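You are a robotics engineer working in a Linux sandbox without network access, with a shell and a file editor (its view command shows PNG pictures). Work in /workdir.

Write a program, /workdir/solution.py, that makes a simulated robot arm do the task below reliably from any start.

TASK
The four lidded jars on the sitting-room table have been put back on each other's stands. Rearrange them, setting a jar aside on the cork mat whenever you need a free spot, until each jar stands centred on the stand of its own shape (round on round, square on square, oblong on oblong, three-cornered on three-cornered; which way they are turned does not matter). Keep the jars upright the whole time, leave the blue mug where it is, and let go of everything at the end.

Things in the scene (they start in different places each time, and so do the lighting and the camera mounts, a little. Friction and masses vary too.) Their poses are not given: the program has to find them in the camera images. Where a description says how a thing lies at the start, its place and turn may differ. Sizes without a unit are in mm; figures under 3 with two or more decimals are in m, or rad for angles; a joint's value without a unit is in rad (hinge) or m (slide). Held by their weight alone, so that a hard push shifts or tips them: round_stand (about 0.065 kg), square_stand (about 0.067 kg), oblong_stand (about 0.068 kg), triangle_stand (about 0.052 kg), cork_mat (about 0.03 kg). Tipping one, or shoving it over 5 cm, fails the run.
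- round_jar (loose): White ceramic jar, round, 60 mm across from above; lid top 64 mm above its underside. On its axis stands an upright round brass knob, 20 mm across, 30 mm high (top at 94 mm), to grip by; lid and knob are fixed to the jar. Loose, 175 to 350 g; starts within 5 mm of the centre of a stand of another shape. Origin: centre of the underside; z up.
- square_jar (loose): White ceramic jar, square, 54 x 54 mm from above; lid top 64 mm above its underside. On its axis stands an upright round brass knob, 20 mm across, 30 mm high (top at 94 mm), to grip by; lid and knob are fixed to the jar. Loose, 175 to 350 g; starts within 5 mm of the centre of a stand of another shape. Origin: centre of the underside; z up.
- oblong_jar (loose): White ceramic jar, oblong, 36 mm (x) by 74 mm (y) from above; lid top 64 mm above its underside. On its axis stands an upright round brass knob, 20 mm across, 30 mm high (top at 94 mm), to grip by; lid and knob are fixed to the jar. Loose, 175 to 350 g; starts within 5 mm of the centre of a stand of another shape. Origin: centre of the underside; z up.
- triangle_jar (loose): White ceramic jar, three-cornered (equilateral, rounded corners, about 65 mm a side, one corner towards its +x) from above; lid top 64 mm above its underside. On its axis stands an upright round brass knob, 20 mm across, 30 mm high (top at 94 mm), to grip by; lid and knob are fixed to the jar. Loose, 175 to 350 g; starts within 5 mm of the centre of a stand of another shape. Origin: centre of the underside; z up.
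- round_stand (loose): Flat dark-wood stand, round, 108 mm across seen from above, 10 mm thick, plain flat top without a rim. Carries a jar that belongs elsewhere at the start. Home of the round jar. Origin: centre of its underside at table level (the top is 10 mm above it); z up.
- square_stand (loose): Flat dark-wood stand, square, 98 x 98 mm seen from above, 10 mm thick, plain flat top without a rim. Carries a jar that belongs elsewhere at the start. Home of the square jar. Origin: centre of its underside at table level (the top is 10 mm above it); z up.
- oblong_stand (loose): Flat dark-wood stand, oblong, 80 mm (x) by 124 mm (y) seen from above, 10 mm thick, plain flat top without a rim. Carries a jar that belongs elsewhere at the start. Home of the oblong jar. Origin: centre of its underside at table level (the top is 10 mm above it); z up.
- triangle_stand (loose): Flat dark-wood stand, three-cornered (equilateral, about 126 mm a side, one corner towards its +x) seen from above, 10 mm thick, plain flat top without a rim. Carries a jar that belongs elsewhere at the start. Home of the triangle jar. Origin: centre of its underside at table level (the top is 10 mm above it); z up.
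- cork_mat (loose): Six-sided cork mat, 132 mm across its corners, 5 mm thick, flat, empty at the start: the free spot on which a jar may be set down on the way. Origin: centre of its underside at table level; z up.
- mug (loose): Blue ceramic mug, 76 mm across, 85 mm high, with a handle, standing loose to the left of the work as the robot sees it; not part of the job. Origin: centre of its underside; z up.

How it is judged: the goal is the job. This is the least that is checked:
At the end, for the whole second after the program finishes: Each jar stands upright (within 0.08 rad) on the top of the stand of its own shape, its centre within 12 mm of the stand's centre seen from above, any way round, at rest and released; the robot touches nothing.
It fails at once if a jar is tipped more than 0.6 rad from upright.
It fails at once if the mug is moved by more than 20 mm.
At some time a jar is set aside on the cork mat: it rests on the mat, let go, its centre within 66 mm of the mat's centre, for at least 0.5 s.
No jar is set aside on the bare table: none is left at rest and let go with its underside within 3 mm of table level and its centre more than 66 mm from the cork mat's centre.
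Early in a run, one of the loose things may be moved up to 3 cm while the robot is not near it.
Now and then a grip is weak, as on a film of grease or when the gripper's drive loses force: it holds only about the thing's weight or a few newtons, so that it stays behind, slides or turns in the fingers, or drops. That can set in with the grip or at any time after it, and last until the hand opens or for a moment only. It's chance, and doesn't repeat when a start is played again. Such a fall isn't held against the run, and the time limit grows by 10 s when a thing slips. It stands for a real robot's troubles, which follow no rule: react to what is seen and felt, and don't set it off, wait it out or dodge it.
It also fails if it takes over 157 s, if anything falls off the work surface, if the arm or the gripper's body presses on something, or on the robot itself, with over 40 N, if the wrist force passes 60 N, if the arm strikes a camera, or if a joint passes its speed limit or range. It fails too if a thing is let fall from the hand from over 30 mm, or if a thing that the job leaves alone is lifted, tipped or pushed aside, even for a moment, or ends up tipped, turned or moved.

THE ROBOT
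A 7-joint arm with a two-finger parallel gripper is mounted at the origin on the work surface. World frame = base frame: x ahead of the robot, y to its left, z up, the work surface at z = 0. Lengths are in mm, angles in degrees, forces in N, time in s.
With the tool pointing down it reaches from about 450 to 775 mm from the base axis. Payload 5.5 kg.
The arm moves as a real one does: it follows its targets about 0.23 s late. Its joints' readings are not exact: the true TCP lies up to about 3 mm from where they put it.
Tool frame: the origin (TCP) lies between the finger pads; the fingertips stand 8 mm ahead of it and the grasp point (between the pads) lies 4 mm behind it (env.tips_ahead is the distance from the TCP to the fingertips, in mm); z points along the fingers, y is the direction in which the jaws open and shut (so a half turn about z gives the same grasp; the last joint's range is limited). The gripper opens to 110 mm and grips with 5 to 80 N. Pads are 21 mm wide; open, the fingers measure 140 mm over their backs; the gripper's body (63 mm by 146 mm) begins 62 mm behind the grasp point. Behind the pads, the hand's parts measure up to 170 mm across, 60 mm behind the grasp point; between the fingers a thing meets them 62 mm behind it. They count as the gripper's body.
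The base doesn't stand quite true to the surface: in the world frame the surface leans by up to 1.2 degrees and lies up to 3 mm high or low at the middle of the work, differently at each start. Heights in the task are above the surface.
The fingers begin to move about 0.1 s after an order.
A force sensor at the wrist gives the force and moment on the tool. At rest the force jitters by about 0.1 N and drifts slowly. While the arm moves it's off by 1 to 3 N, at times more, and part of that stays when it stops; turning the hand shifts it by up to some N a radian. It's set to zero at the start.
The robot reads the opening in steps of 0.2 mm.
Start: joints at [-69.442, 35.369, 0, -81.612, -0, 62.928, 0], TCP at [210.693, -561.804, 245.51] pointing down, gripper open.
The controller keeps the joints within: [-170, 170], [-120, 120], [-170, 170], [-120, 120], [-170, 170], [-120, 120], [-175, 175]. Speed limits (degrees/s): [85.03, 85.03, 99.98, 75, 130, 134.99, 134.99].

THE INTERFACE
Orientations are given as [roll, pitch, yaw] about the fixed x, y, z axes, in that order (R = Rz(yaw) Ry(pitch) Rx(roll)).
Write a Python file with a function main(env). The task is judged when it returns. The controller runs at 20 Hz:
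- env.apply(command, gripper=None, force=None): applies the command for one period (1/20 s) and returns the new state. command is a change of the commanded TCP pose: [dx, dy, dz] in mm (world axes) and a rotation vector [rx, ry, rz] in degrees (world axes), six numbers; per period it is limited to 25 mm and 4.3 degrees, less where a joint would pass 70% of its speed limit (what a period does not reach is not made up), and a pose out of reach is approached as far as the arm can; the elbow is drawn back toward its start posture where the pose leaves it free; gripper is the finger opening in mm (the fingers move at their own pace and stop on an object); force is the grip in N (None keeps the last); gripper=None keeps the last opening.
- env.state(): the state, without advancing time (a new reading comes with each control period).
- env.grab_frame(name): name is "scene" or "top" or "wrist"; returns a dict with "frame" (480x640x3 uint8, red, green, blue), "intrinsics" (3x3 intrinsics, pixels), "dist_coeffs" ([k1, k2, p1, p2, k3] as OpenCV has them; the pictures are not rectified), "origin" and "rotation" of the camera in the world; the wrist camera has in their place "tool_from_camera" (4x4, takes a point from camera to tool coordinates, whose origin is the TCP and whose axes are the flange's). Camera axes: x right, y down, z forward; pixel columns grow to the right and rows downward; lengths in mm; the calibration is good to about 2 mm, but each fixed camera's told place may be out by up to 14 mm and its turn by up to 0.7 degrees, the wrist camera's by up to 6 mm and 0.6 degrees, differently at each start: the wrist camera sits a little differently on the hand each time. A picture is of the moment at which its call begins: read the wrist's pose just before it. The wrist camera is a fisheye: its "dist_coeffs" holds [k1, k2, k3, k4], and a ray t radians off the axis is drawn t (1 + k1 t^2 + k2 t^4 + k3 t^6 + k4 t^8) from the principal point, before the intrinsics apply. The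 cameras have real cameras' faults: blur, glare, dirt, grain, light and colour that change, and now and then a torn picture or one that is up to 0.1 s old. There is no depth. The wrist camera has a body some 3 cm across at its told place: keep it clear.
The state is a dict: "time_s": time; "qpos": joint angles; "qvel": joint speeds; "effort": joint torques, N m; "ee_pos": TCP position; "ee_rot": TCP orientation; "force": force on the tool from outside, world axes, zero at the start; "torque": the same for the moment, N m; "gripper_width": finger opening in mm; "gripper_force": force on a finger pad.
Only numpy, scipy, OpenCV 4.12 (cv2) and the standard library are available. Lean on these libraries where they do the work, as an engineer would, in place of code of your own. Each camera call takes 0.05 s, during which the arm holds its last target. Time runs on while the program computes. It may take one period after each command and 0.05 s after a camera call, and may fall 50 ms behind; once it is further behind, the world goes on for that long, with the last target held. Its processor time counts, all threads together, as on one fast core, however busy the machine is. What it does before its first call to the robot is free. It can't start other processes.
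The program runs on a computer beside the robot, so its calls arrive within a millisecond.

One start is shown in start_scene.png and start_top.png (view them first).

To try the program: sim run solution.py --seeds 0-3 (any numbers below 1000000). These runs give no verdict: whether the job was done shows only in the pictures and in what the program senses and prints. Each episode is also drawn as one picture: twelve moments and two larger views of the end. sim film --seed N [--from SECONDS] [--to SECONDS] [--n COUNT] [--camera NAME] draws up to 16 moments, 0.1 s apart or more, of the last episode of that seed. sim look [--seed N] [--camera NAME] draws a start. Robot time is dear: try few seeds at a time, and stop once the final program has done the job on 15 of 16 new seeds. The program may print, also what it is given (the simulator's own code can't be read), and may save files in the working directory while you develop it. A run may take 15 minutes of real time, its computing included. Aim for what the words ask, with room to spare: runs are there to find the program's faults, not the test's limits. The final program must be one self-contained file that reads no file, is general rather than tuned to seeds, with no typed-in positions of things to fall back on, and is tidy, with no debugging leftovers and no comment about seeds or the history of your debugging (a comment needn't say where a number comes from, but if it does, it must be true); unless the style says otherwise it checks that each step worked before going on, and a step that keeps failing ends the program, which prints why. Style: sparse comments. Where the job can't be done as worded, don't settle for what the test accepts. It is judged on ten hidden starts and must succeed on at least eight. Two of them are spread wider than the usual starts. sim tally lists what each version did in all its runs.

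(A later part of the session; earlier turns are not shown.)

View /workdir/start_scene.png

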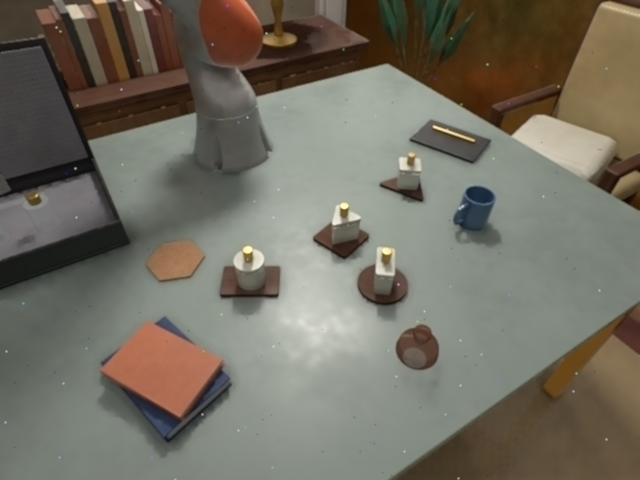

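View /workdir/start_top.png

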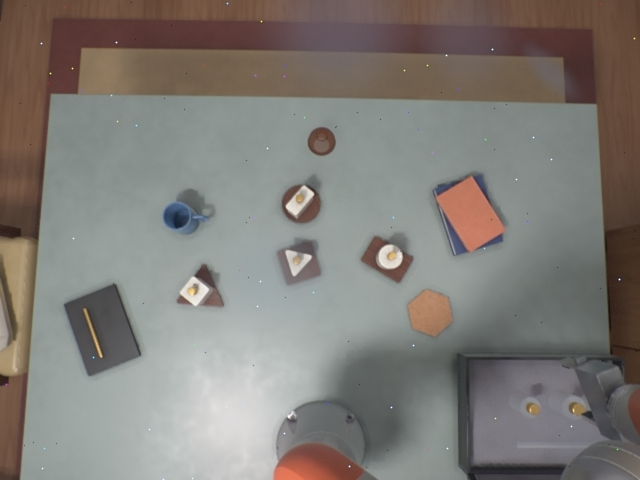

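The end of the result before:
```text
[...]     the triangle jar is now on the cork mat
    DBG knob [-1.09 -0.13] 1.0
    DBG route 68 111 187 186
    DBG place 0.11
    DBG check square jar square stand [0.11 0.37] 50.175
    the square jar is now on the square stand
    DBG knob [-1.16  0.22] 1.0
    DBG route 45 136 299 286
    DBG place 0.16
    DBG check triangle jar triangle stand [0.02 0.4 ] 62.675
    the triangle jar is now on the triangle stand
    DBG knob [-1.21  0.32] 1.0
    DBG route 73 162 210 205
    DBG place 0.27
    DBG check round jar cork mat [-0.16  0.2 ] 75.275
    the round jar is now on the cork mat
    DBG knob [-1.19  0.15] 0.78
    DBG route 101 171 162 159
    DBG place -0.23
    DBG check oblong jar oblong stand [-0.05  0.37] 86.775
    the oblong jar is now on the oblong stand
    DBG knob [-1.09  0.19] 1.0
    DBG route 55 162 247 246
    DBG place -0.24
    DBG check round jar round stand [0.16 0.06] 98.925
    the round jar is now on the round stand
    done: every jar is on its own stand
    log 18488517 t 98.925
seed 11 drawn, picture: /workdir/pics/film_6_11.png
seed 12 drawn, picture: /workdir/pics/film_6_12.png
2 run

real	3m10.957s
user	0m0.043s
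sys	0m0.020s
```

```bash
cd /workdir; cat > tr.py <<'E'
import pickle,sys,numpy as np
np.set_printoptions(precision=1,suppress=True,linewidth=200)
fr,tr=pickle.load(open(f'data/r{sys.argv[1]}.pkl','rb'))
for c,g,s in tr:
    if float(sys.argv[2])<=s['time_s']<=float(sys.argv[3]): print('%.2f'%s['time_s'],np.array(c[:3]),g,s['ee_pos'],'F',s['force'],'M',s['torque']*10,'w %.1f f %.1f'%(s['gripper_width'],s['gripper_force']))
E
python3 tr.py 18487659 24 25.8; echo; python3 tr.py 18487659 66.5 73; sim film --seed 11 --from 68 --to 74 --n 16 --camera wrist
```

```text
24.03 [ 0.   0.  -0.5] None [537.2 -45.6 114.9] F [0.4 0.1 0.1] M [ 0.   0.1 -0. ] w 0.4 f 0.0
24.08 [ 0.   0.  -0.5] None [537.2 -45.7 114.4] F [0.3 0.3 0.1] M [0. 0. 0.] w 0.4 f 0.0
24.13 [ 0.   0.  -0.5] None [537.2 -45.6 114. ] F [0.3 0.2 0.2] M [ 0.2  0.1 -0. ] w 0.4 f 0.0
24.18 [ 0.   0.  -0.5] None [537.2 -45.7 113.5] F [ 0.4  0.1 -0. ] M [ 0.   0.1 -0. ] w 0.4 f 0.0
24.23 [ 0.   0.  -0.5] None [537.2 -45.7 113. ] F [ 0.3 -0.1  0.1] M [ 0.1  0.  -0.1] w 0.4 f 0.0
24.28 [ 0.   0.  -0.5] None [537.2 -45.6 112.5] F [ 0.1 -0.   0. ] M [ 0.1  0.1 -0.1] w 0.4 f 0.0
24.33 [ 0.   0.  -0.5] None [537.2 -45.7 112. ] F [ 0.1 -0.   0. ] M [-0.   0.1 -0.1] w 0.4 f 0.0
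24.38 [ 0.   0.  -0.5] None [537.2 -45.6 111.4] F [ 0.2  0.4 -0. ] M [0.1 0.1 0. ] w 0.4 f 0.0
24.43 [ 0.   0.  -0.5] None [537.2 -45.6 111. ] F [0.3 0.4 0.5] M [0.1 0.1 0. ] w 0.4 f 0.0
24.48 [ 0.   0.  -0.5] None [537.2 -45.6 110.5] F [0.1 0.3 0.4] M [ 0.1  0.1 -0.1] w 0.4 f 0.0
24.53 [ 0.   0.  -0.5] None [537.2 -45.6 110. ] F [0.2 0.2 0.3] M [-0.  0.  0.] w 0.4 f 0.0
24.58 [ 0.   0.  -0.5] None [537.2 -45.7 109.5] F [0.2 0.1 0.2] M [0.1 0.1 0. ] w 0.4 f 0.0
24.63 [ 0.   0.  -0.5] None [537.2 -45.7 109. ] F [-2.4  0.4 16.5] M [-0.1  4.4 -0.1] w 0.4 f 8.3
24.68 [ 0.  -0.1  2.3] None [537.4 -45.6 108.9] F [-7.2  0.8 35.1] M [ 0.8 14.3 -0.1] w 0.4 f 17.5
24.73 [0.  0.  0.9] None [537.5 -45.7 108.9] F [-8.1  0.9 36.9] M [ 1.  16.4 -0.1] w 0.4 f 18.4
24.78 [0.  0.  1.6] None [537.5 -45.7 109. ] F [-5.4  0.8 23.6] M [ 0.8 11.1 -0.1] w 0.4 f 11.7
24.83 [0.  0.  1.6] None [537.4 -45.7 109.2] F [-1.3  0.1  3. ] M [ 0.3  2.7 -0.1] w 0.4 f 1.5
24.88 [ 0.2 -0.  -3.9] None [537.2 -45.7 109.6] F [-0.3 -0.1 -0.3] M [ 0.1  0.2 -0. ] w 0.4 f 0.0
24.93 [0. 0. 0.] 50.0 [537.3 -45.7 110.2] F [ 0.3 -0.2  0.8] M [0.1 0.  0. ] w 0.4 f 0.0
24.98 [0. 0. 0.] None [537.3 -45.7 110.2] F [0.2 0.1 0.2] M [ 0.1  0.  -0. ] w 0.4 f 0.0
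25.03 [0. 0. 0.] None [537.4 -45.7 110. ] F [ 0.4  0.1 -0.1] M [0.  0.1 0. ] w 9.6 f 0.0
25.08 [0. 0. 0.] None [537.3 -45.7 109.8] F [ 0.2  0.1 -0.1] M [0.1 0.1 0. ] w 26.4 f 0.0
25.13 [0. 0. 0.] None [537.3 -45.7 109.6] F [ 0.4 -0.  -0.1] M [0.1 0.  0. ] w 41.4 f 0.0
25.18 [0. 0. 0.] None [537.3 -45.7 109.5] F [ 0.3 -0.1 -0.1] M [0.  0.1 0. ] w 47.0 f 0.0
25.23 [0. 0. 0.] None [537.3 -45.7 109.4] F [ 0.4 -0.1  0.1] M [0.1 0.  0. ] w 49.1 f 0.0
25.28 [0. 0. 0.] None [537.4 -45.7 109.4] F [ 0.2 -0.3 -0. ] M [0.1 0.1 0. ] w 49.7 f 0.0
25.33 [0. 0. 0.] None [537.4 -45.7 109.3] F [ 0.3 -0.2 -0. ] M [0.1 0.1 0.1] w 50.0 f 0.0
25.38 [0. 0. 0.] None [537.4 -45.7 109.3] F [ 0.2 -0.2 -0. ] M [ 0.1  0.1 -0.1] w 50.0 f 0.0
25.43 [0. 0. 4.] None [537.4 -45.7 109.3] F [ 0.4 -0.1 -0.1] M [0.1 0.  0. ] w 50.0 f 0.0
25.48 [0. 0. 4.] None [537.3 -45.7 109.5] F [ 0.2 -0.4 -0.9] M [0.1 0.  0. ] w 50.0 f 0.0
25.53 [0. 0. 4.] None [537.3 -45.7 110.5] F [-0.3 -0.5 -0.4] M [0.1 0.1 0. ] w 50.0 f 0.0
25.58 [0. 0. 4.] None [537.3 -45.7 112.2] F [ 0.1  0.2 -0.3] M [0.  0.1 0. ] w 50.0 f 0.0
25.63 [0. 0. 4.] None [537.3 -45.7 114.7] F [ 0.5  0.  -0.4] M [ 0.   0.1 -0. ] w 50.0 f 0.0
25.68 [0. 0. 0.] None [537.3 -45.7 117.6] F [ 0.1  0.9 -0.1] M [-0.   0.2 -0. ] w 50.0 f 0.0
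25.73 [-2.2  2.8  1.8] None [537.4 -45.7 120.6] F [0.5 0.5 0.7] M [-0.  0. -0.] w 50.0 f 0.0
25.78 [-4.6  5.5  3.5] None [537.3 -45.5 123.2] F [1.  0.  0.6] M [-0.2 -0.3 -0. ] w 50.0 f 0.0

66.53 [0. 0. 0.] None [640.4  26.6 144.2] F [ 0.8 -0.5 -2.1] M [-0.  -0.6 -0.1] w 50.0 f 0.0
66.58 [0. 0. 0.] None [643.1  26.  139.4] F [ 1.3 -0.6 -1.2] M [-0.  -0.4  0. ] w 50.0 f 0.0
66.63 [0. 0. 0.] None [645.1  25.6 136.2] F [ 1.1 -0.1 -0.4] M [-0.  -0.3  0. ] w 50.0 f 0.0
66.68 [0. 0. 0.] None [646.4  25.4 134. ] F [ 0.9  0.  -1. ] M [-0.  -0.2 -0. ] w 50.0 f 0.0
66.73 [0. 0. 0.] None [647.3  25.1 132.5] F [ 0.4  0.3 -0.5] M [ 0.  -0.1 -0. ] w 50.0 f 0.0
66.78 [0. 0. 0.] None [647.8  25.  131.4] F [ 0.1 -0.1  0.2] M [ 0. -0. -0.] w 50.0 f 0.0
66.83 [ 0.   0.  -0.9] None [648.2  25.  130.7] F [ 0.4  0.1 -0.1] M [-0.  0. -0.] w 50.0 f 0.0
66.88 [ 0.   0.  -1.8] None [648.5  24.9 130.3] F [0.  0.  0.2] M [0.1 0.1 0. ] w 50.0 f 0.0
66.93 [ 0.   0.  -2.7] None [648.7  24.9 129.8] F [0.3 0.1 0.6] M [0. 0. 0.] w 50.0 f 0.0
66.98 [ 0.   0.  -3.6] None [648.8  24.8 128.9] F [0.1 0.1 1. ] M [ 0.1  0.1 -0. ] w 50.0 f 0.0
67.03 [ 0.   0.  -4.5] None [648.9  24.8 127.5] F [0.3 0.  0.9] M [0.  0.1 0. ] w 50.0 f 0.0
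67.08 [ 0.   0.  -4.5] None [649.   24.8 125.6] F [0.3 0.3 0.9] M [ 0.1  0.  -0. ] w 50.0 f 0.0
67.13 [ 0.   0.  -4.5] None [649.1  24.8 123. ] F [-0.   0.8  1.3] M [ 0.1  0.2 -0. ] w 50.0 f 0.0
67.18 [ 0.   0.  -4.5] None [649.1  24.8 119.7] F [0.1 0.7 1.1] M [ 0.1  0.1 -0. ] w 50.0 f 0.0
67.23 [ 0.   0.  -4.5] None [649.1  24.8 116.1] F [0.4 0.2 0.4] M [0.1 0.1 0. ] w 50.0 f 0.0
67.28 [ 0.   0.  -3.9] None [649.1  24.7 112.3] F [0.1 0.2 0.8] M [ 0.   0.1 -0. ] w 50.0 f 0.0
67.33 [ 0.  0. -3.] None [649.1  24.8 108.2] F [ 0.4  0.1 -0.5] M [0.1 0.1 0. ] w 50.0 f 0.0
67.38 [ 0.   0.  -2.1] None [649.1  24.8 104.2] F [ 0.4  0.4 -0.3] M [ 0.   0.1 -0.1] w 50.0 f 0.0
67.43 [ 0.   0.  -1.2] None [649.   24.8 100.4] F [ 0.1  1.  -0.2] M [0.  0.  0.1] w 50.0 f 0.0
67.48 [ 0.   0.  -0.3] None [649.   24.8  97.1] F [-0.2  0.1 -1.1] M [-0.   0.  -0.1] w 50.0 f 0.0
67.53 [0. 0. 0.] None [649.   24.8  94.3] F [-0.  -0.4 -0.7] M [ 0.   0.1 -0. ] w 50.0 f 0.0
67.58 [0. 0. 0.] None [649.   24.8  92.3] F [0.1 0.1 0. ] M [0.1 0.1 0. ] w 50.0 f 0.0
67.63 [0. 0. 0.] None [649.   24.8  90.7] F [0.1 0.5 0.5] M [-0.   0.1 -0. ] w 50.0 f 0.0
67.68 [0. 0. 0.] None [649.   24.8  89.7] F [0.4 0.2 0.1] M [0.  0.1 0. ] w 50.0 f 0.0
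67.73 [0. 0. 0.] None [649.   24.8  89. ] F [ 0.2 -0.1  0.1] M [0.1 0.1 0. ] w 50.0 f 0.0
67.78 [0. 0. 0.] None [649.   24.8  88.5] F [ 0.1 -0.2  0.4] M [0.  0.2 0. ] w 50.0 f 0.0
67.83 [0. 0. 0.] None [649.   24.8  88.2] F [ 0.4 -0.1  0.4] M [ 0.   0.2 -0. ] w 50.0 f 0.0
67.88 [0. 0. 0.] 0 [649.   24.8  88. ] F [0.4 0.  0.2] M [0.1 0.1 0.1] w 50.0 f 0.0
67.93 [0. 0. 0.] None [648.9  24.8  87.8] F [0.6 0.1 0.3] M [ 0.   0.1 -0.1] w 50.0 f 0.0
67.98 [0. 0. 0.] None [649.   24.8  87.7] F [0.4 0.1 0.3] M [ 0.   0.1 -0. ] w 41.0 f 0.0
68.03 [0. 0. 0.] None [649.   24.8  87.6] F [0.3 0.2 0.3] M [ 0.1  0.1 -0. ] w 24.0 f 0.0
68.08 [0. 0. 0.] None [649.   24.8  87.6] F [ 0.7 -0.6  0.2] M [-0.5 -0.2  0. ] w 19.5 f 24.9
68.13 [0. 0. 0.] None [649.   24.8  87.6] F [ 0.5 -0.3  0.9] M [-0.5  0.   0. ] w 19.5 f 24.9
68.18 [0. 0. 0.] None [649.   24.8  87.6] F [ 0.3 -0.4  1. ] M [-0.5  0.1  0. ] w 19.5 f 24.9
68.23 [0.  0.  0.9] None [649.   24.7  87.5] F [ 0.8 -1.5 -0.9] M [-3.1 -0.4  0. ] w 19.5 f 25.0
68.28 [0.  0.  1.8] None [648.9  24.8  87.6] F [ 0.7  0.3 -1.3] M [-0.1 -0.1  0. ] w 19.5 f 19.3
68.33 [0.  0.  2.6] None [648.9  24.8  87.8] F [ 0.5  0.4 -1.9] M [-0.2 -0.1  0. ] w 19.5 f 18.7
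68.38 [0.  0.  2.6] None [648.9  24.8  88.5] F [ 0.4  0.6 -1.8] M [-0.1  0.1 -0.1] w 19.5 f 18.7
68.43 [0.  0.  2.6] None [648.9  24.8  89.6] F [ 0.5  0.5 -1.7] M [ 0.1  0.1 -0. ] w 19.5 f 18.6
68.48 [0.  0.  1.7] None [648.9  24.8  91.2] F [-0.   0.6 -1.6] M [ 0.3  0.1 -0. ] w 19.5 f 18.6
68.53 [0.  0.  0.8] None [648.9  24.8  93. ] F [ 0.1  0.1 -1.3] M [ 0.3  0.2 -0. ] w 19.5 f 18.6
68.58 [0. 0. 0.] None [649.   24.8  94.9] F [ 0.4  0.7 -1.4] M [0.5 0.1 0. ] w 19.5 f 18.6
68.63 [0. 0. 0.] None [649.   24.8  96.4] F [ 0.3  0.6 -1.1] M [0.4 0.1 0. ] w 19.5 f 18.6
68.68 [0. 0. 0.] None [649.   24.8  97.7] F [ 0.3  0.5 -1.6] M [ 0.5  0.1 -0. ] w 19.3 f 18.6
68.73 [0. 0. 0.] None [649.   24.8  98.6] F [ 0.1  0.5 -1.4] M [ 0.5  0.1 -0. ] w 19.3 f 18.6
68.78 [0. 0. 0.] None [649.   24.8  99.2] F [ 0.2  0.2 -1.1] M [ 0.5  0.  -0.1] w 19.3 f 18.6
68.83 [-1.3  1.  -0. ] None [649.   24.8  99.6] F [-0.   0.2 -1.2] M [ 0.4 -0.  -0. ] w 19.3 f 18.6
68.88 [-2.5  2.  -0. ] None [648.9  24.8  99.9] F [ 0.4 -0.3 -1.3] M [-0.5 -0.6  0. ] w 19.3 f 18.6
68.93 [-3.7  3.1 -0.1] None [648.5  25.2 100.1] F [ 1.  -0.5 -1.6] M [-0.6 -0.7 -0. ] w 19.3 f 18.6
68.98 [-5.   4.  -0.1] None [647.5  25.9 100.2] F [ 1.2 -0.8 -1.6] M [-0.8 -0.9  0. ] w 19.3 f 18.6
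69.03 [-6.3  5.  -0.1] None [645.9  27.3 100.3] F [ 1.2 -0.9 -1.3] M [-0.9 -1.1  0. ] w 19.3 f 18.6
69.08 [-6.3  4.8 -0.1] None [643.3  29.4 100.2] F [ 1.3 -0.9 -0. ] M [-1.  -1.2 -0. ] w 19.3 f 18.6
69.13 [-6.5  4.6 -0.1] None [639.8  32.3 100.2] F [ 1.8 -0.7 -0.9] M [-0.8 -1.   0. ] w 19.3 f 18.6
69.18 [-6.7  4.3 -0.1] None [635.5  35.8 100.2] F [ 0.6 -0.9 -2. ] M [-0.7 -0.9  0. ] w 19.3 f 18.6
69.23 [-6.9  4.  -0.1] None [630.5  39.7 100.1] F [ 1.1 -0.1 -1.7] M [-0.5 -0.8 -0. ] w 19.3 f 18.6
69.28 [-7.1  3.6 -0.1] None [625.   43.7 100.1] F [ 0.8  0.1 -1.9] M [-0.4 -0.8  0. ] w 19.3 f 18.6
69.33 [-7.3  3.2 -0.1] None [619.1  47.8 100. ] F [ 0.5  0.4 -1.1] M [-0.3 -0.8  0. ] w 19.3 f 18.6
69.38 [-7.5  2.7 -0.1] None [612.8  51.8  99.9] F [ 0.5  1.  -0.5] M [-0.4 -0.8  0.1] w 19.3 f 18.6
69.43 [-7.7  2.  -0.1] None [606.2  55.6  99.8] F [ 1.  -0.   0.9] M [-0.4 -1.1  0. ] w 19.3 f 18.6
69.48 [-7.8  1.4 -0.1] None [599.3  59.1  99.8] F [1.3 0.2 1. ] M [-0.7 -0.8 -0. ] w 19.3 f 18.6
69.53 [-7.9  0.8 -0.1] None [592.2  62.1  99.7] F [ 0.8 -0.5 -0.1] M [-0.7 -0.6 -0. ] w 19.3 f 18.6
69.58 [-8.   0.4 -0.1] None [584.9  64.7  99.6] F [ 1.7  0.  -1.1] M [-0.2 -0.4 -0. ] w 19.3 f 18.6
69.63 [-8.   0.1 -0.1] None [577.4  66.9  99.5] F [ 0.9 -1.1 -0.4] M [ 0.1 -0.3  0. ] w 19.3 f 18.6
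69.68 [-8.   0.  -0.1] None [569.7  68.5  99.4] F [-0.4  0.3 -1.9] M [ 0.1 -0.  -0. ] w 19.0 f 18.6
69.73 [-8.   0.  -0.1] None [562.   69.7  99.3] F [ 0.1  0.7 -1.6] M [0.2 0.2 0. ] w 18.8 f 18.6
69.78 [-8.   0.  -0.1] None [554.2  70.5  99.2] F [ 1.3  0.7 -0.7] M [ 1.2 -1.4  0. ] w 18.6 f 25.0
69.83 [-8.   0.  -0.1] None [546.4  71.   99.2] F [ 0.4  0.3 -2.4] M [ 0.2 -0.4  0.1] w 18.6 f 25.0
69.88 [-8.   0.  -0.1] None [538.3  71.4  99. ] F [ 1.3 -0.9 -2.6] M [0.1 0.9 0. ] w 18.6 f 25.0
69.93 [-8.   0.  -0.1] None [530.3  71.7  98.9] F [-0.5 -0.9 -3.3] M [-0.   1.2 -0. ] w 18.6 f 25.0
69.98 [-8.   0.  -0.1] None [522.3  71.8  98.8] F [-0.  -0.9 -2.4] M [ 0.   0.3 -0. ] w 18.6 f 25.0
70.03 [-8.   0.  -0.1] None [514.4  71.9  98.8] F [ 0.8 -0.3 -1.5] M [ 0.1 -0.3 -0. ] w 18.6 f 25.0
70.08 [-8.   0.  -0.1] None [506.4  72.   98.7] F [-0.2  0.4 -2.6] M [ 0.1 -0.2  0. ] w 18.6 f 25.0
70.13 [-8.   0.  -0.1] None [498.4  72.   98.6] F [ 0.2 -0.2 -4.1] M [ 0.   0.4 -0. ] w 18.6 f 25.0
70.18 [-8.  -0.  -0.1] None [490.5  72.1  98.6] F [-0.  -0.2 -3.4] M [ 0.   0.2 -0. ] w 18.6 f 25.0
70.23 [-8.  -0.1 -0.1] None [482.4  72.1  98.5] F [ 1.1  0.4 -2.3] M [ 0.1 -0.2 -0.1] w 18.6 f 25.0
70.28 [-7.6 -0.3 -0.1] None [474.4  72.   98.4] F [ 0.5 -0.  -1.5] M [ 0.3 -0.6 -0. ] w 18.6 f 25.0
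70.33 [-6.  -0.3 -0.1] None [466.5  72.   98.4] F [ 0.9 -0.5 -1.4] M [ 0.3 -0.7 -0. ] w 18.6 f 25.0
70.38 [-4.4 -0.3 -0. ] None [458.7  71.9  98.3] F [ 0.3  0.4 -0.5] M [ 0.5 -0.6 -0.1] w 18.6 f 25.0
70.43 [-2.8 -0.2 -0. ] None [451.4  71.8  98.3] F [ 0.1  1.1 -1.4] M [ 0.4 -0.2 -0.1] w 18.6 f 25.0
70.48 [-1.2 -0.1 -0. ] None [444.7  71.6  98.2] F [-1.5  1.2 -2.5] M [ 0.1  0.6 -0. ] w 18.6 f 25.0
70.53 [0. 0. 0.] None [439.1  71.4  98.1] F [-1.4  0.6 -2.8] M [-0.1  1.5  0. ] w 18.6 f 25.0
70.58 [0. 0. 0.] None [434.8  71.1  98.1] F [-1.3  0.4 -3.2] M [-0.   1.6  0. ] w 18.6 f 25.0
70.63 [0. 0. 0.] None [431.5  70.9  98. ] F [-0.7  0.  -2.7] M [-0.   1.2 -0. ] w 18.6 f 25.0
70.68 [0. 0. 0.] None [429.3  70.8  98. ] F [-0.  -0.2 -1.8] M [0.  0.5 0. ] w 18.6 f 25.0
70.73 [0. 0. 0.] None [427.8  70.8  98. ] F [ 0.3 -0.6 -0.3] M [ 0.  -0.2 -0. ] w 18.6 f 25.0
70.78 [0. 0. 0.] None [426.8  70.7  98.1] F [ 0.6  0.2 -0.3] M [ 0.2 -0.5 -0.1] w 18.6 f 25.0
70.83 [0. 0. 0.] None [426.1  70.7  98.1] F [0.6 0.3 0.1] M [ 0.2 -0.7 -0. ] w 18.6 f 25.0
70.88 [0. 0. 0.] None [425.6  70.6  98.1] F [0.8 0.  0.9] M [-0.1 -0.9 -0. ] w 18.6 f 25.0
70.93 [0. 0. 0.] None [425.3  70.6  98.1] F [0.9 0.1 1.2] M [-0.1 -1.1 -0. ] w 18.6 f 25.0
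70.98 [0. 0. 0.] None [425.1  70.6  98.1] F [ 1.2 -0.1  1.3] M [-0.2 -1.2  0. ] w 18.6 f 25.0
71.03 [0. 0. 0.] None [425.   70.6  98.1] F [ 1.2 -0.1  1.7] M [-0.3 -1.2 -0. ] w 18.6 f 25.0
71.08 [0. 0. 0.] None [424.9  70.6  98.1] F [ 1.2 -0.2  1.7] M [-0.4 -1.3 -0.1] w 18.6 f 25.0
71.13 [ 0.   0.  -0.5] None [424.8  70.6  98.1] F [ 1.  -0.1  2.1] M [-0.5 -1.4 -0. ] w 18.6 f 25.0
71.18 [ 0.   0.  -0.5] None [424.8  70.6  98.1] F [ 1.3 -0.1  2.9] M [-0.5 -1.6 -0. ] w 18.6 f 25.0
71.23 [ 0.   0.  -0.5] None [424.9  70.6  98. ] F [ 1.5 -0.5  5.8] M [-1.1 -2.3 -0. ] w 18.6 f 25.0
71.28 [ 0.2 -0.   1.5] None [424.9  70.6  97.8] F [ 2.1 -1.1 10.6] M [-2.2 -3.4 -0.1] w 18.6 f 25.0
71.33 [0. 0. 0.] 50.0 [425.1  70.6  97.7] F [ 2.3 -1.  12. ] M [-2.5 -3.9 -0.1] w 18.6 f 25.0
71.38 [0. 0. 0.] None [425.1  70.6  97.7] F [ 2.  -0.9  9.6] M [-2.  -3.2 -0.1] w 18.6 f 25.0
71.43 [0. 0. 0.] None [424.9  70.5  97.7] F [-0.3  0.   0.3] M [0.  0.3 0. ] w 27.8 f 0.0
71.48 [0. 0. 0.] None [424.8  70.5  97.7] F [0.2 0.1 0.4] M [0.1 0.1 0. ] w 41.4 f 0.0
71.53 [0. 0. 0.] None [424.8  70.6  97.8] F [0.3 0.1 0.4] M [0.1 0.1 0. ] w 47.0 f 0.0
71.58 [0. 0. 0.] None [424.8  70.5  97.9] F [0.3 0.1 0.3] M [-0.   0.1 -0. ] w 49.1 f 0.0
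71.63 [0. 0. 0.] None [424.8  70.6  97.9] F [0.2 0.1 0.3] M [-0.   0.1 -0. ] w 49.7 f 0.0
71.68 [0. 0. 0.] None [424.9  70.5  98. ] F [0.2 0.1 0.4] M [0.  0.1 0. ] w 50.0 f 0.0
71.73 [0. 0. 0.] None [424.9  70.5  98. ] F [0.1 0.  0.3] M [0. 0. 0.] w 50.0 f 0.0
71.78 [0. 0. 4.] None [424.8  70.5  98. ] F [0.3 0.  0.3] M [-0.1  0.   0. ] w 50.0 f 0.0
71.83 [0.  0.  5.8] None [424.8  70.5  98.3] F [ 0.2 -0.1 -0.6] M [ 0.  0. -0.] w 50.0 f 0.0
71.88 [0.  0.  5.8] None [424.8  70.5  99.4] F [ 0.4 -0.2 -1.2] M [0.1 0.1 0. ] w 50.0 f 0.0
71.93 [0.  0.  5.8] None [424.8  70.5 101.6] F [ 0.2  0.3 -1.1] M [-0.   0.1  0.1] w 50.0 f 0.0
71.98 [0.  0.  5.8] None [424.8  70.6 104.9] F [ 0.5  0.3 -0.6] M [0.1 0.1 0. ] w 50.0 f 0.0
72.03 [0.  0.  1.8] None [424.9  70.5 108.9] F [ 0.5  0.3 -0.2] M [-0.   0.1 -0. ] w 50.0 f 0.0
72.08 [0. 0. 0.] None [424.9  70.6 113.2] F [-0.  -0.2  0.1] M [-0.  0.  0.] w 50.0 f 0.0
72.13 [0. 0. 0.] None [425.   70.6 117.1] F [ 0.8 -0.1  0.9] M [0.1 0.1 0. ] w 50.0 f 0.0
72.18 [-1.1  0.3  3.4] None [425.1  70.6 120.1] F [ 0.2 -0.4  1.2] M [-0.  0. -0.] w 50.0 f 0.0
72.23 [-2.2  0.6  6.8] None [424.9  70.6 122.5] F [0.2 0.1 0.1] M [ 0.1 -0.1 -0.1] w 50.0 f 0.0
72.28 [-3.3  1.  10.3] None [424.5  70.7 125.2] F [ 0.5  0.  -0.8] M [-0.1 -0.2  0. ] w 50.0 f 0.0
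72.33 [-4.4  1.3 13.9] None [423.6  70.9 128.9] F [ 0.9 -0.8 -1.2] M [-0.1 -0.4 -0. ] w 50.0 f 0.0
72.38 [-5.6  1.6 17.5] None [422.1  71.4 134.4] F [ 0.7  0.9 -1.8] M [-0.1 -0.4 -0. ] w 50.0 f 0.0
72.43 [-5.5  1.5 17.2] None [419.8  72.1 142.2] F [ 1.1 -0.  -2.4] M [-0.1 -0.4  0.1] w 50.0 f 0.0
72.48 [-4.4  1.2 13.8] None [417.   73.1 152.5] F [ 0.1 -0.2 -1.1] M [-0.1 -0.2 -0. ] w 50.0 f 0.0
72.53 [-3.3  0.8 10.3] None [413.6  74.2 164.7] F [ 0.1  0.3 -0.6] M [-0. -0. -0.] w 50.0 f 0.0
72.58 [-2.1  0.5  6.7] None [409.9  75.4 177.5] F [ 1.8 -0.2  1.6] M [ 0.1  0.1 -0. ] w 50.0 f 0.0
72.63 [-1.   0.2  3.1] None [406.2  76.5 189.7] F [1.1 0.5 1.1] M [ 0.1  0.3 -0. ] w 50.0 f 0.0
72.68 [0. 0. 0.] None [402.7  77.5 200.5] F [0.6 0.1 1.9] M [0.1 0.4 0. ] w 50.0 f 0.0
72.73 [0. 0. 0.] None [399.9  78.1 209.3] F [-0.1  0.1  2. ] M [ 0.1  0.6 -0. ] w 50.0 f 0.0
72.78 [0. 0. 0.] None [397.6  78.6 215.8] F [0.3 0.4 1.5] M [0.1 0.5 0. ] w 50.0 f 0.0
72.83 [0. 0. 0.] None [395.9  78.9 220.4] F [-0.1 -0.2  1.3] M [0.1 0.4 0. ] w 50.0 f 0.0
72.88 [0. 0. 0.] None [394.7  79.2 223.6] F [-0.1  0.6  1.4] M [0.1 0.3 0. ] w 50.0 f 0.0
72.93 [0. 0. 0.] None [393.8  79.3 225.7] F [-0.3  0.1  1.1] M [0.  0.3 0. ] w 50.0 f 0.0
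72.98 [0. 0. 0.] None [393.2  79.4 227.2] F [-0.  -0.4  0.7] M [-0.   0.3  0. ] w 50.0 f 0.0
picture: /workdir/pics/part_0_11.png
```

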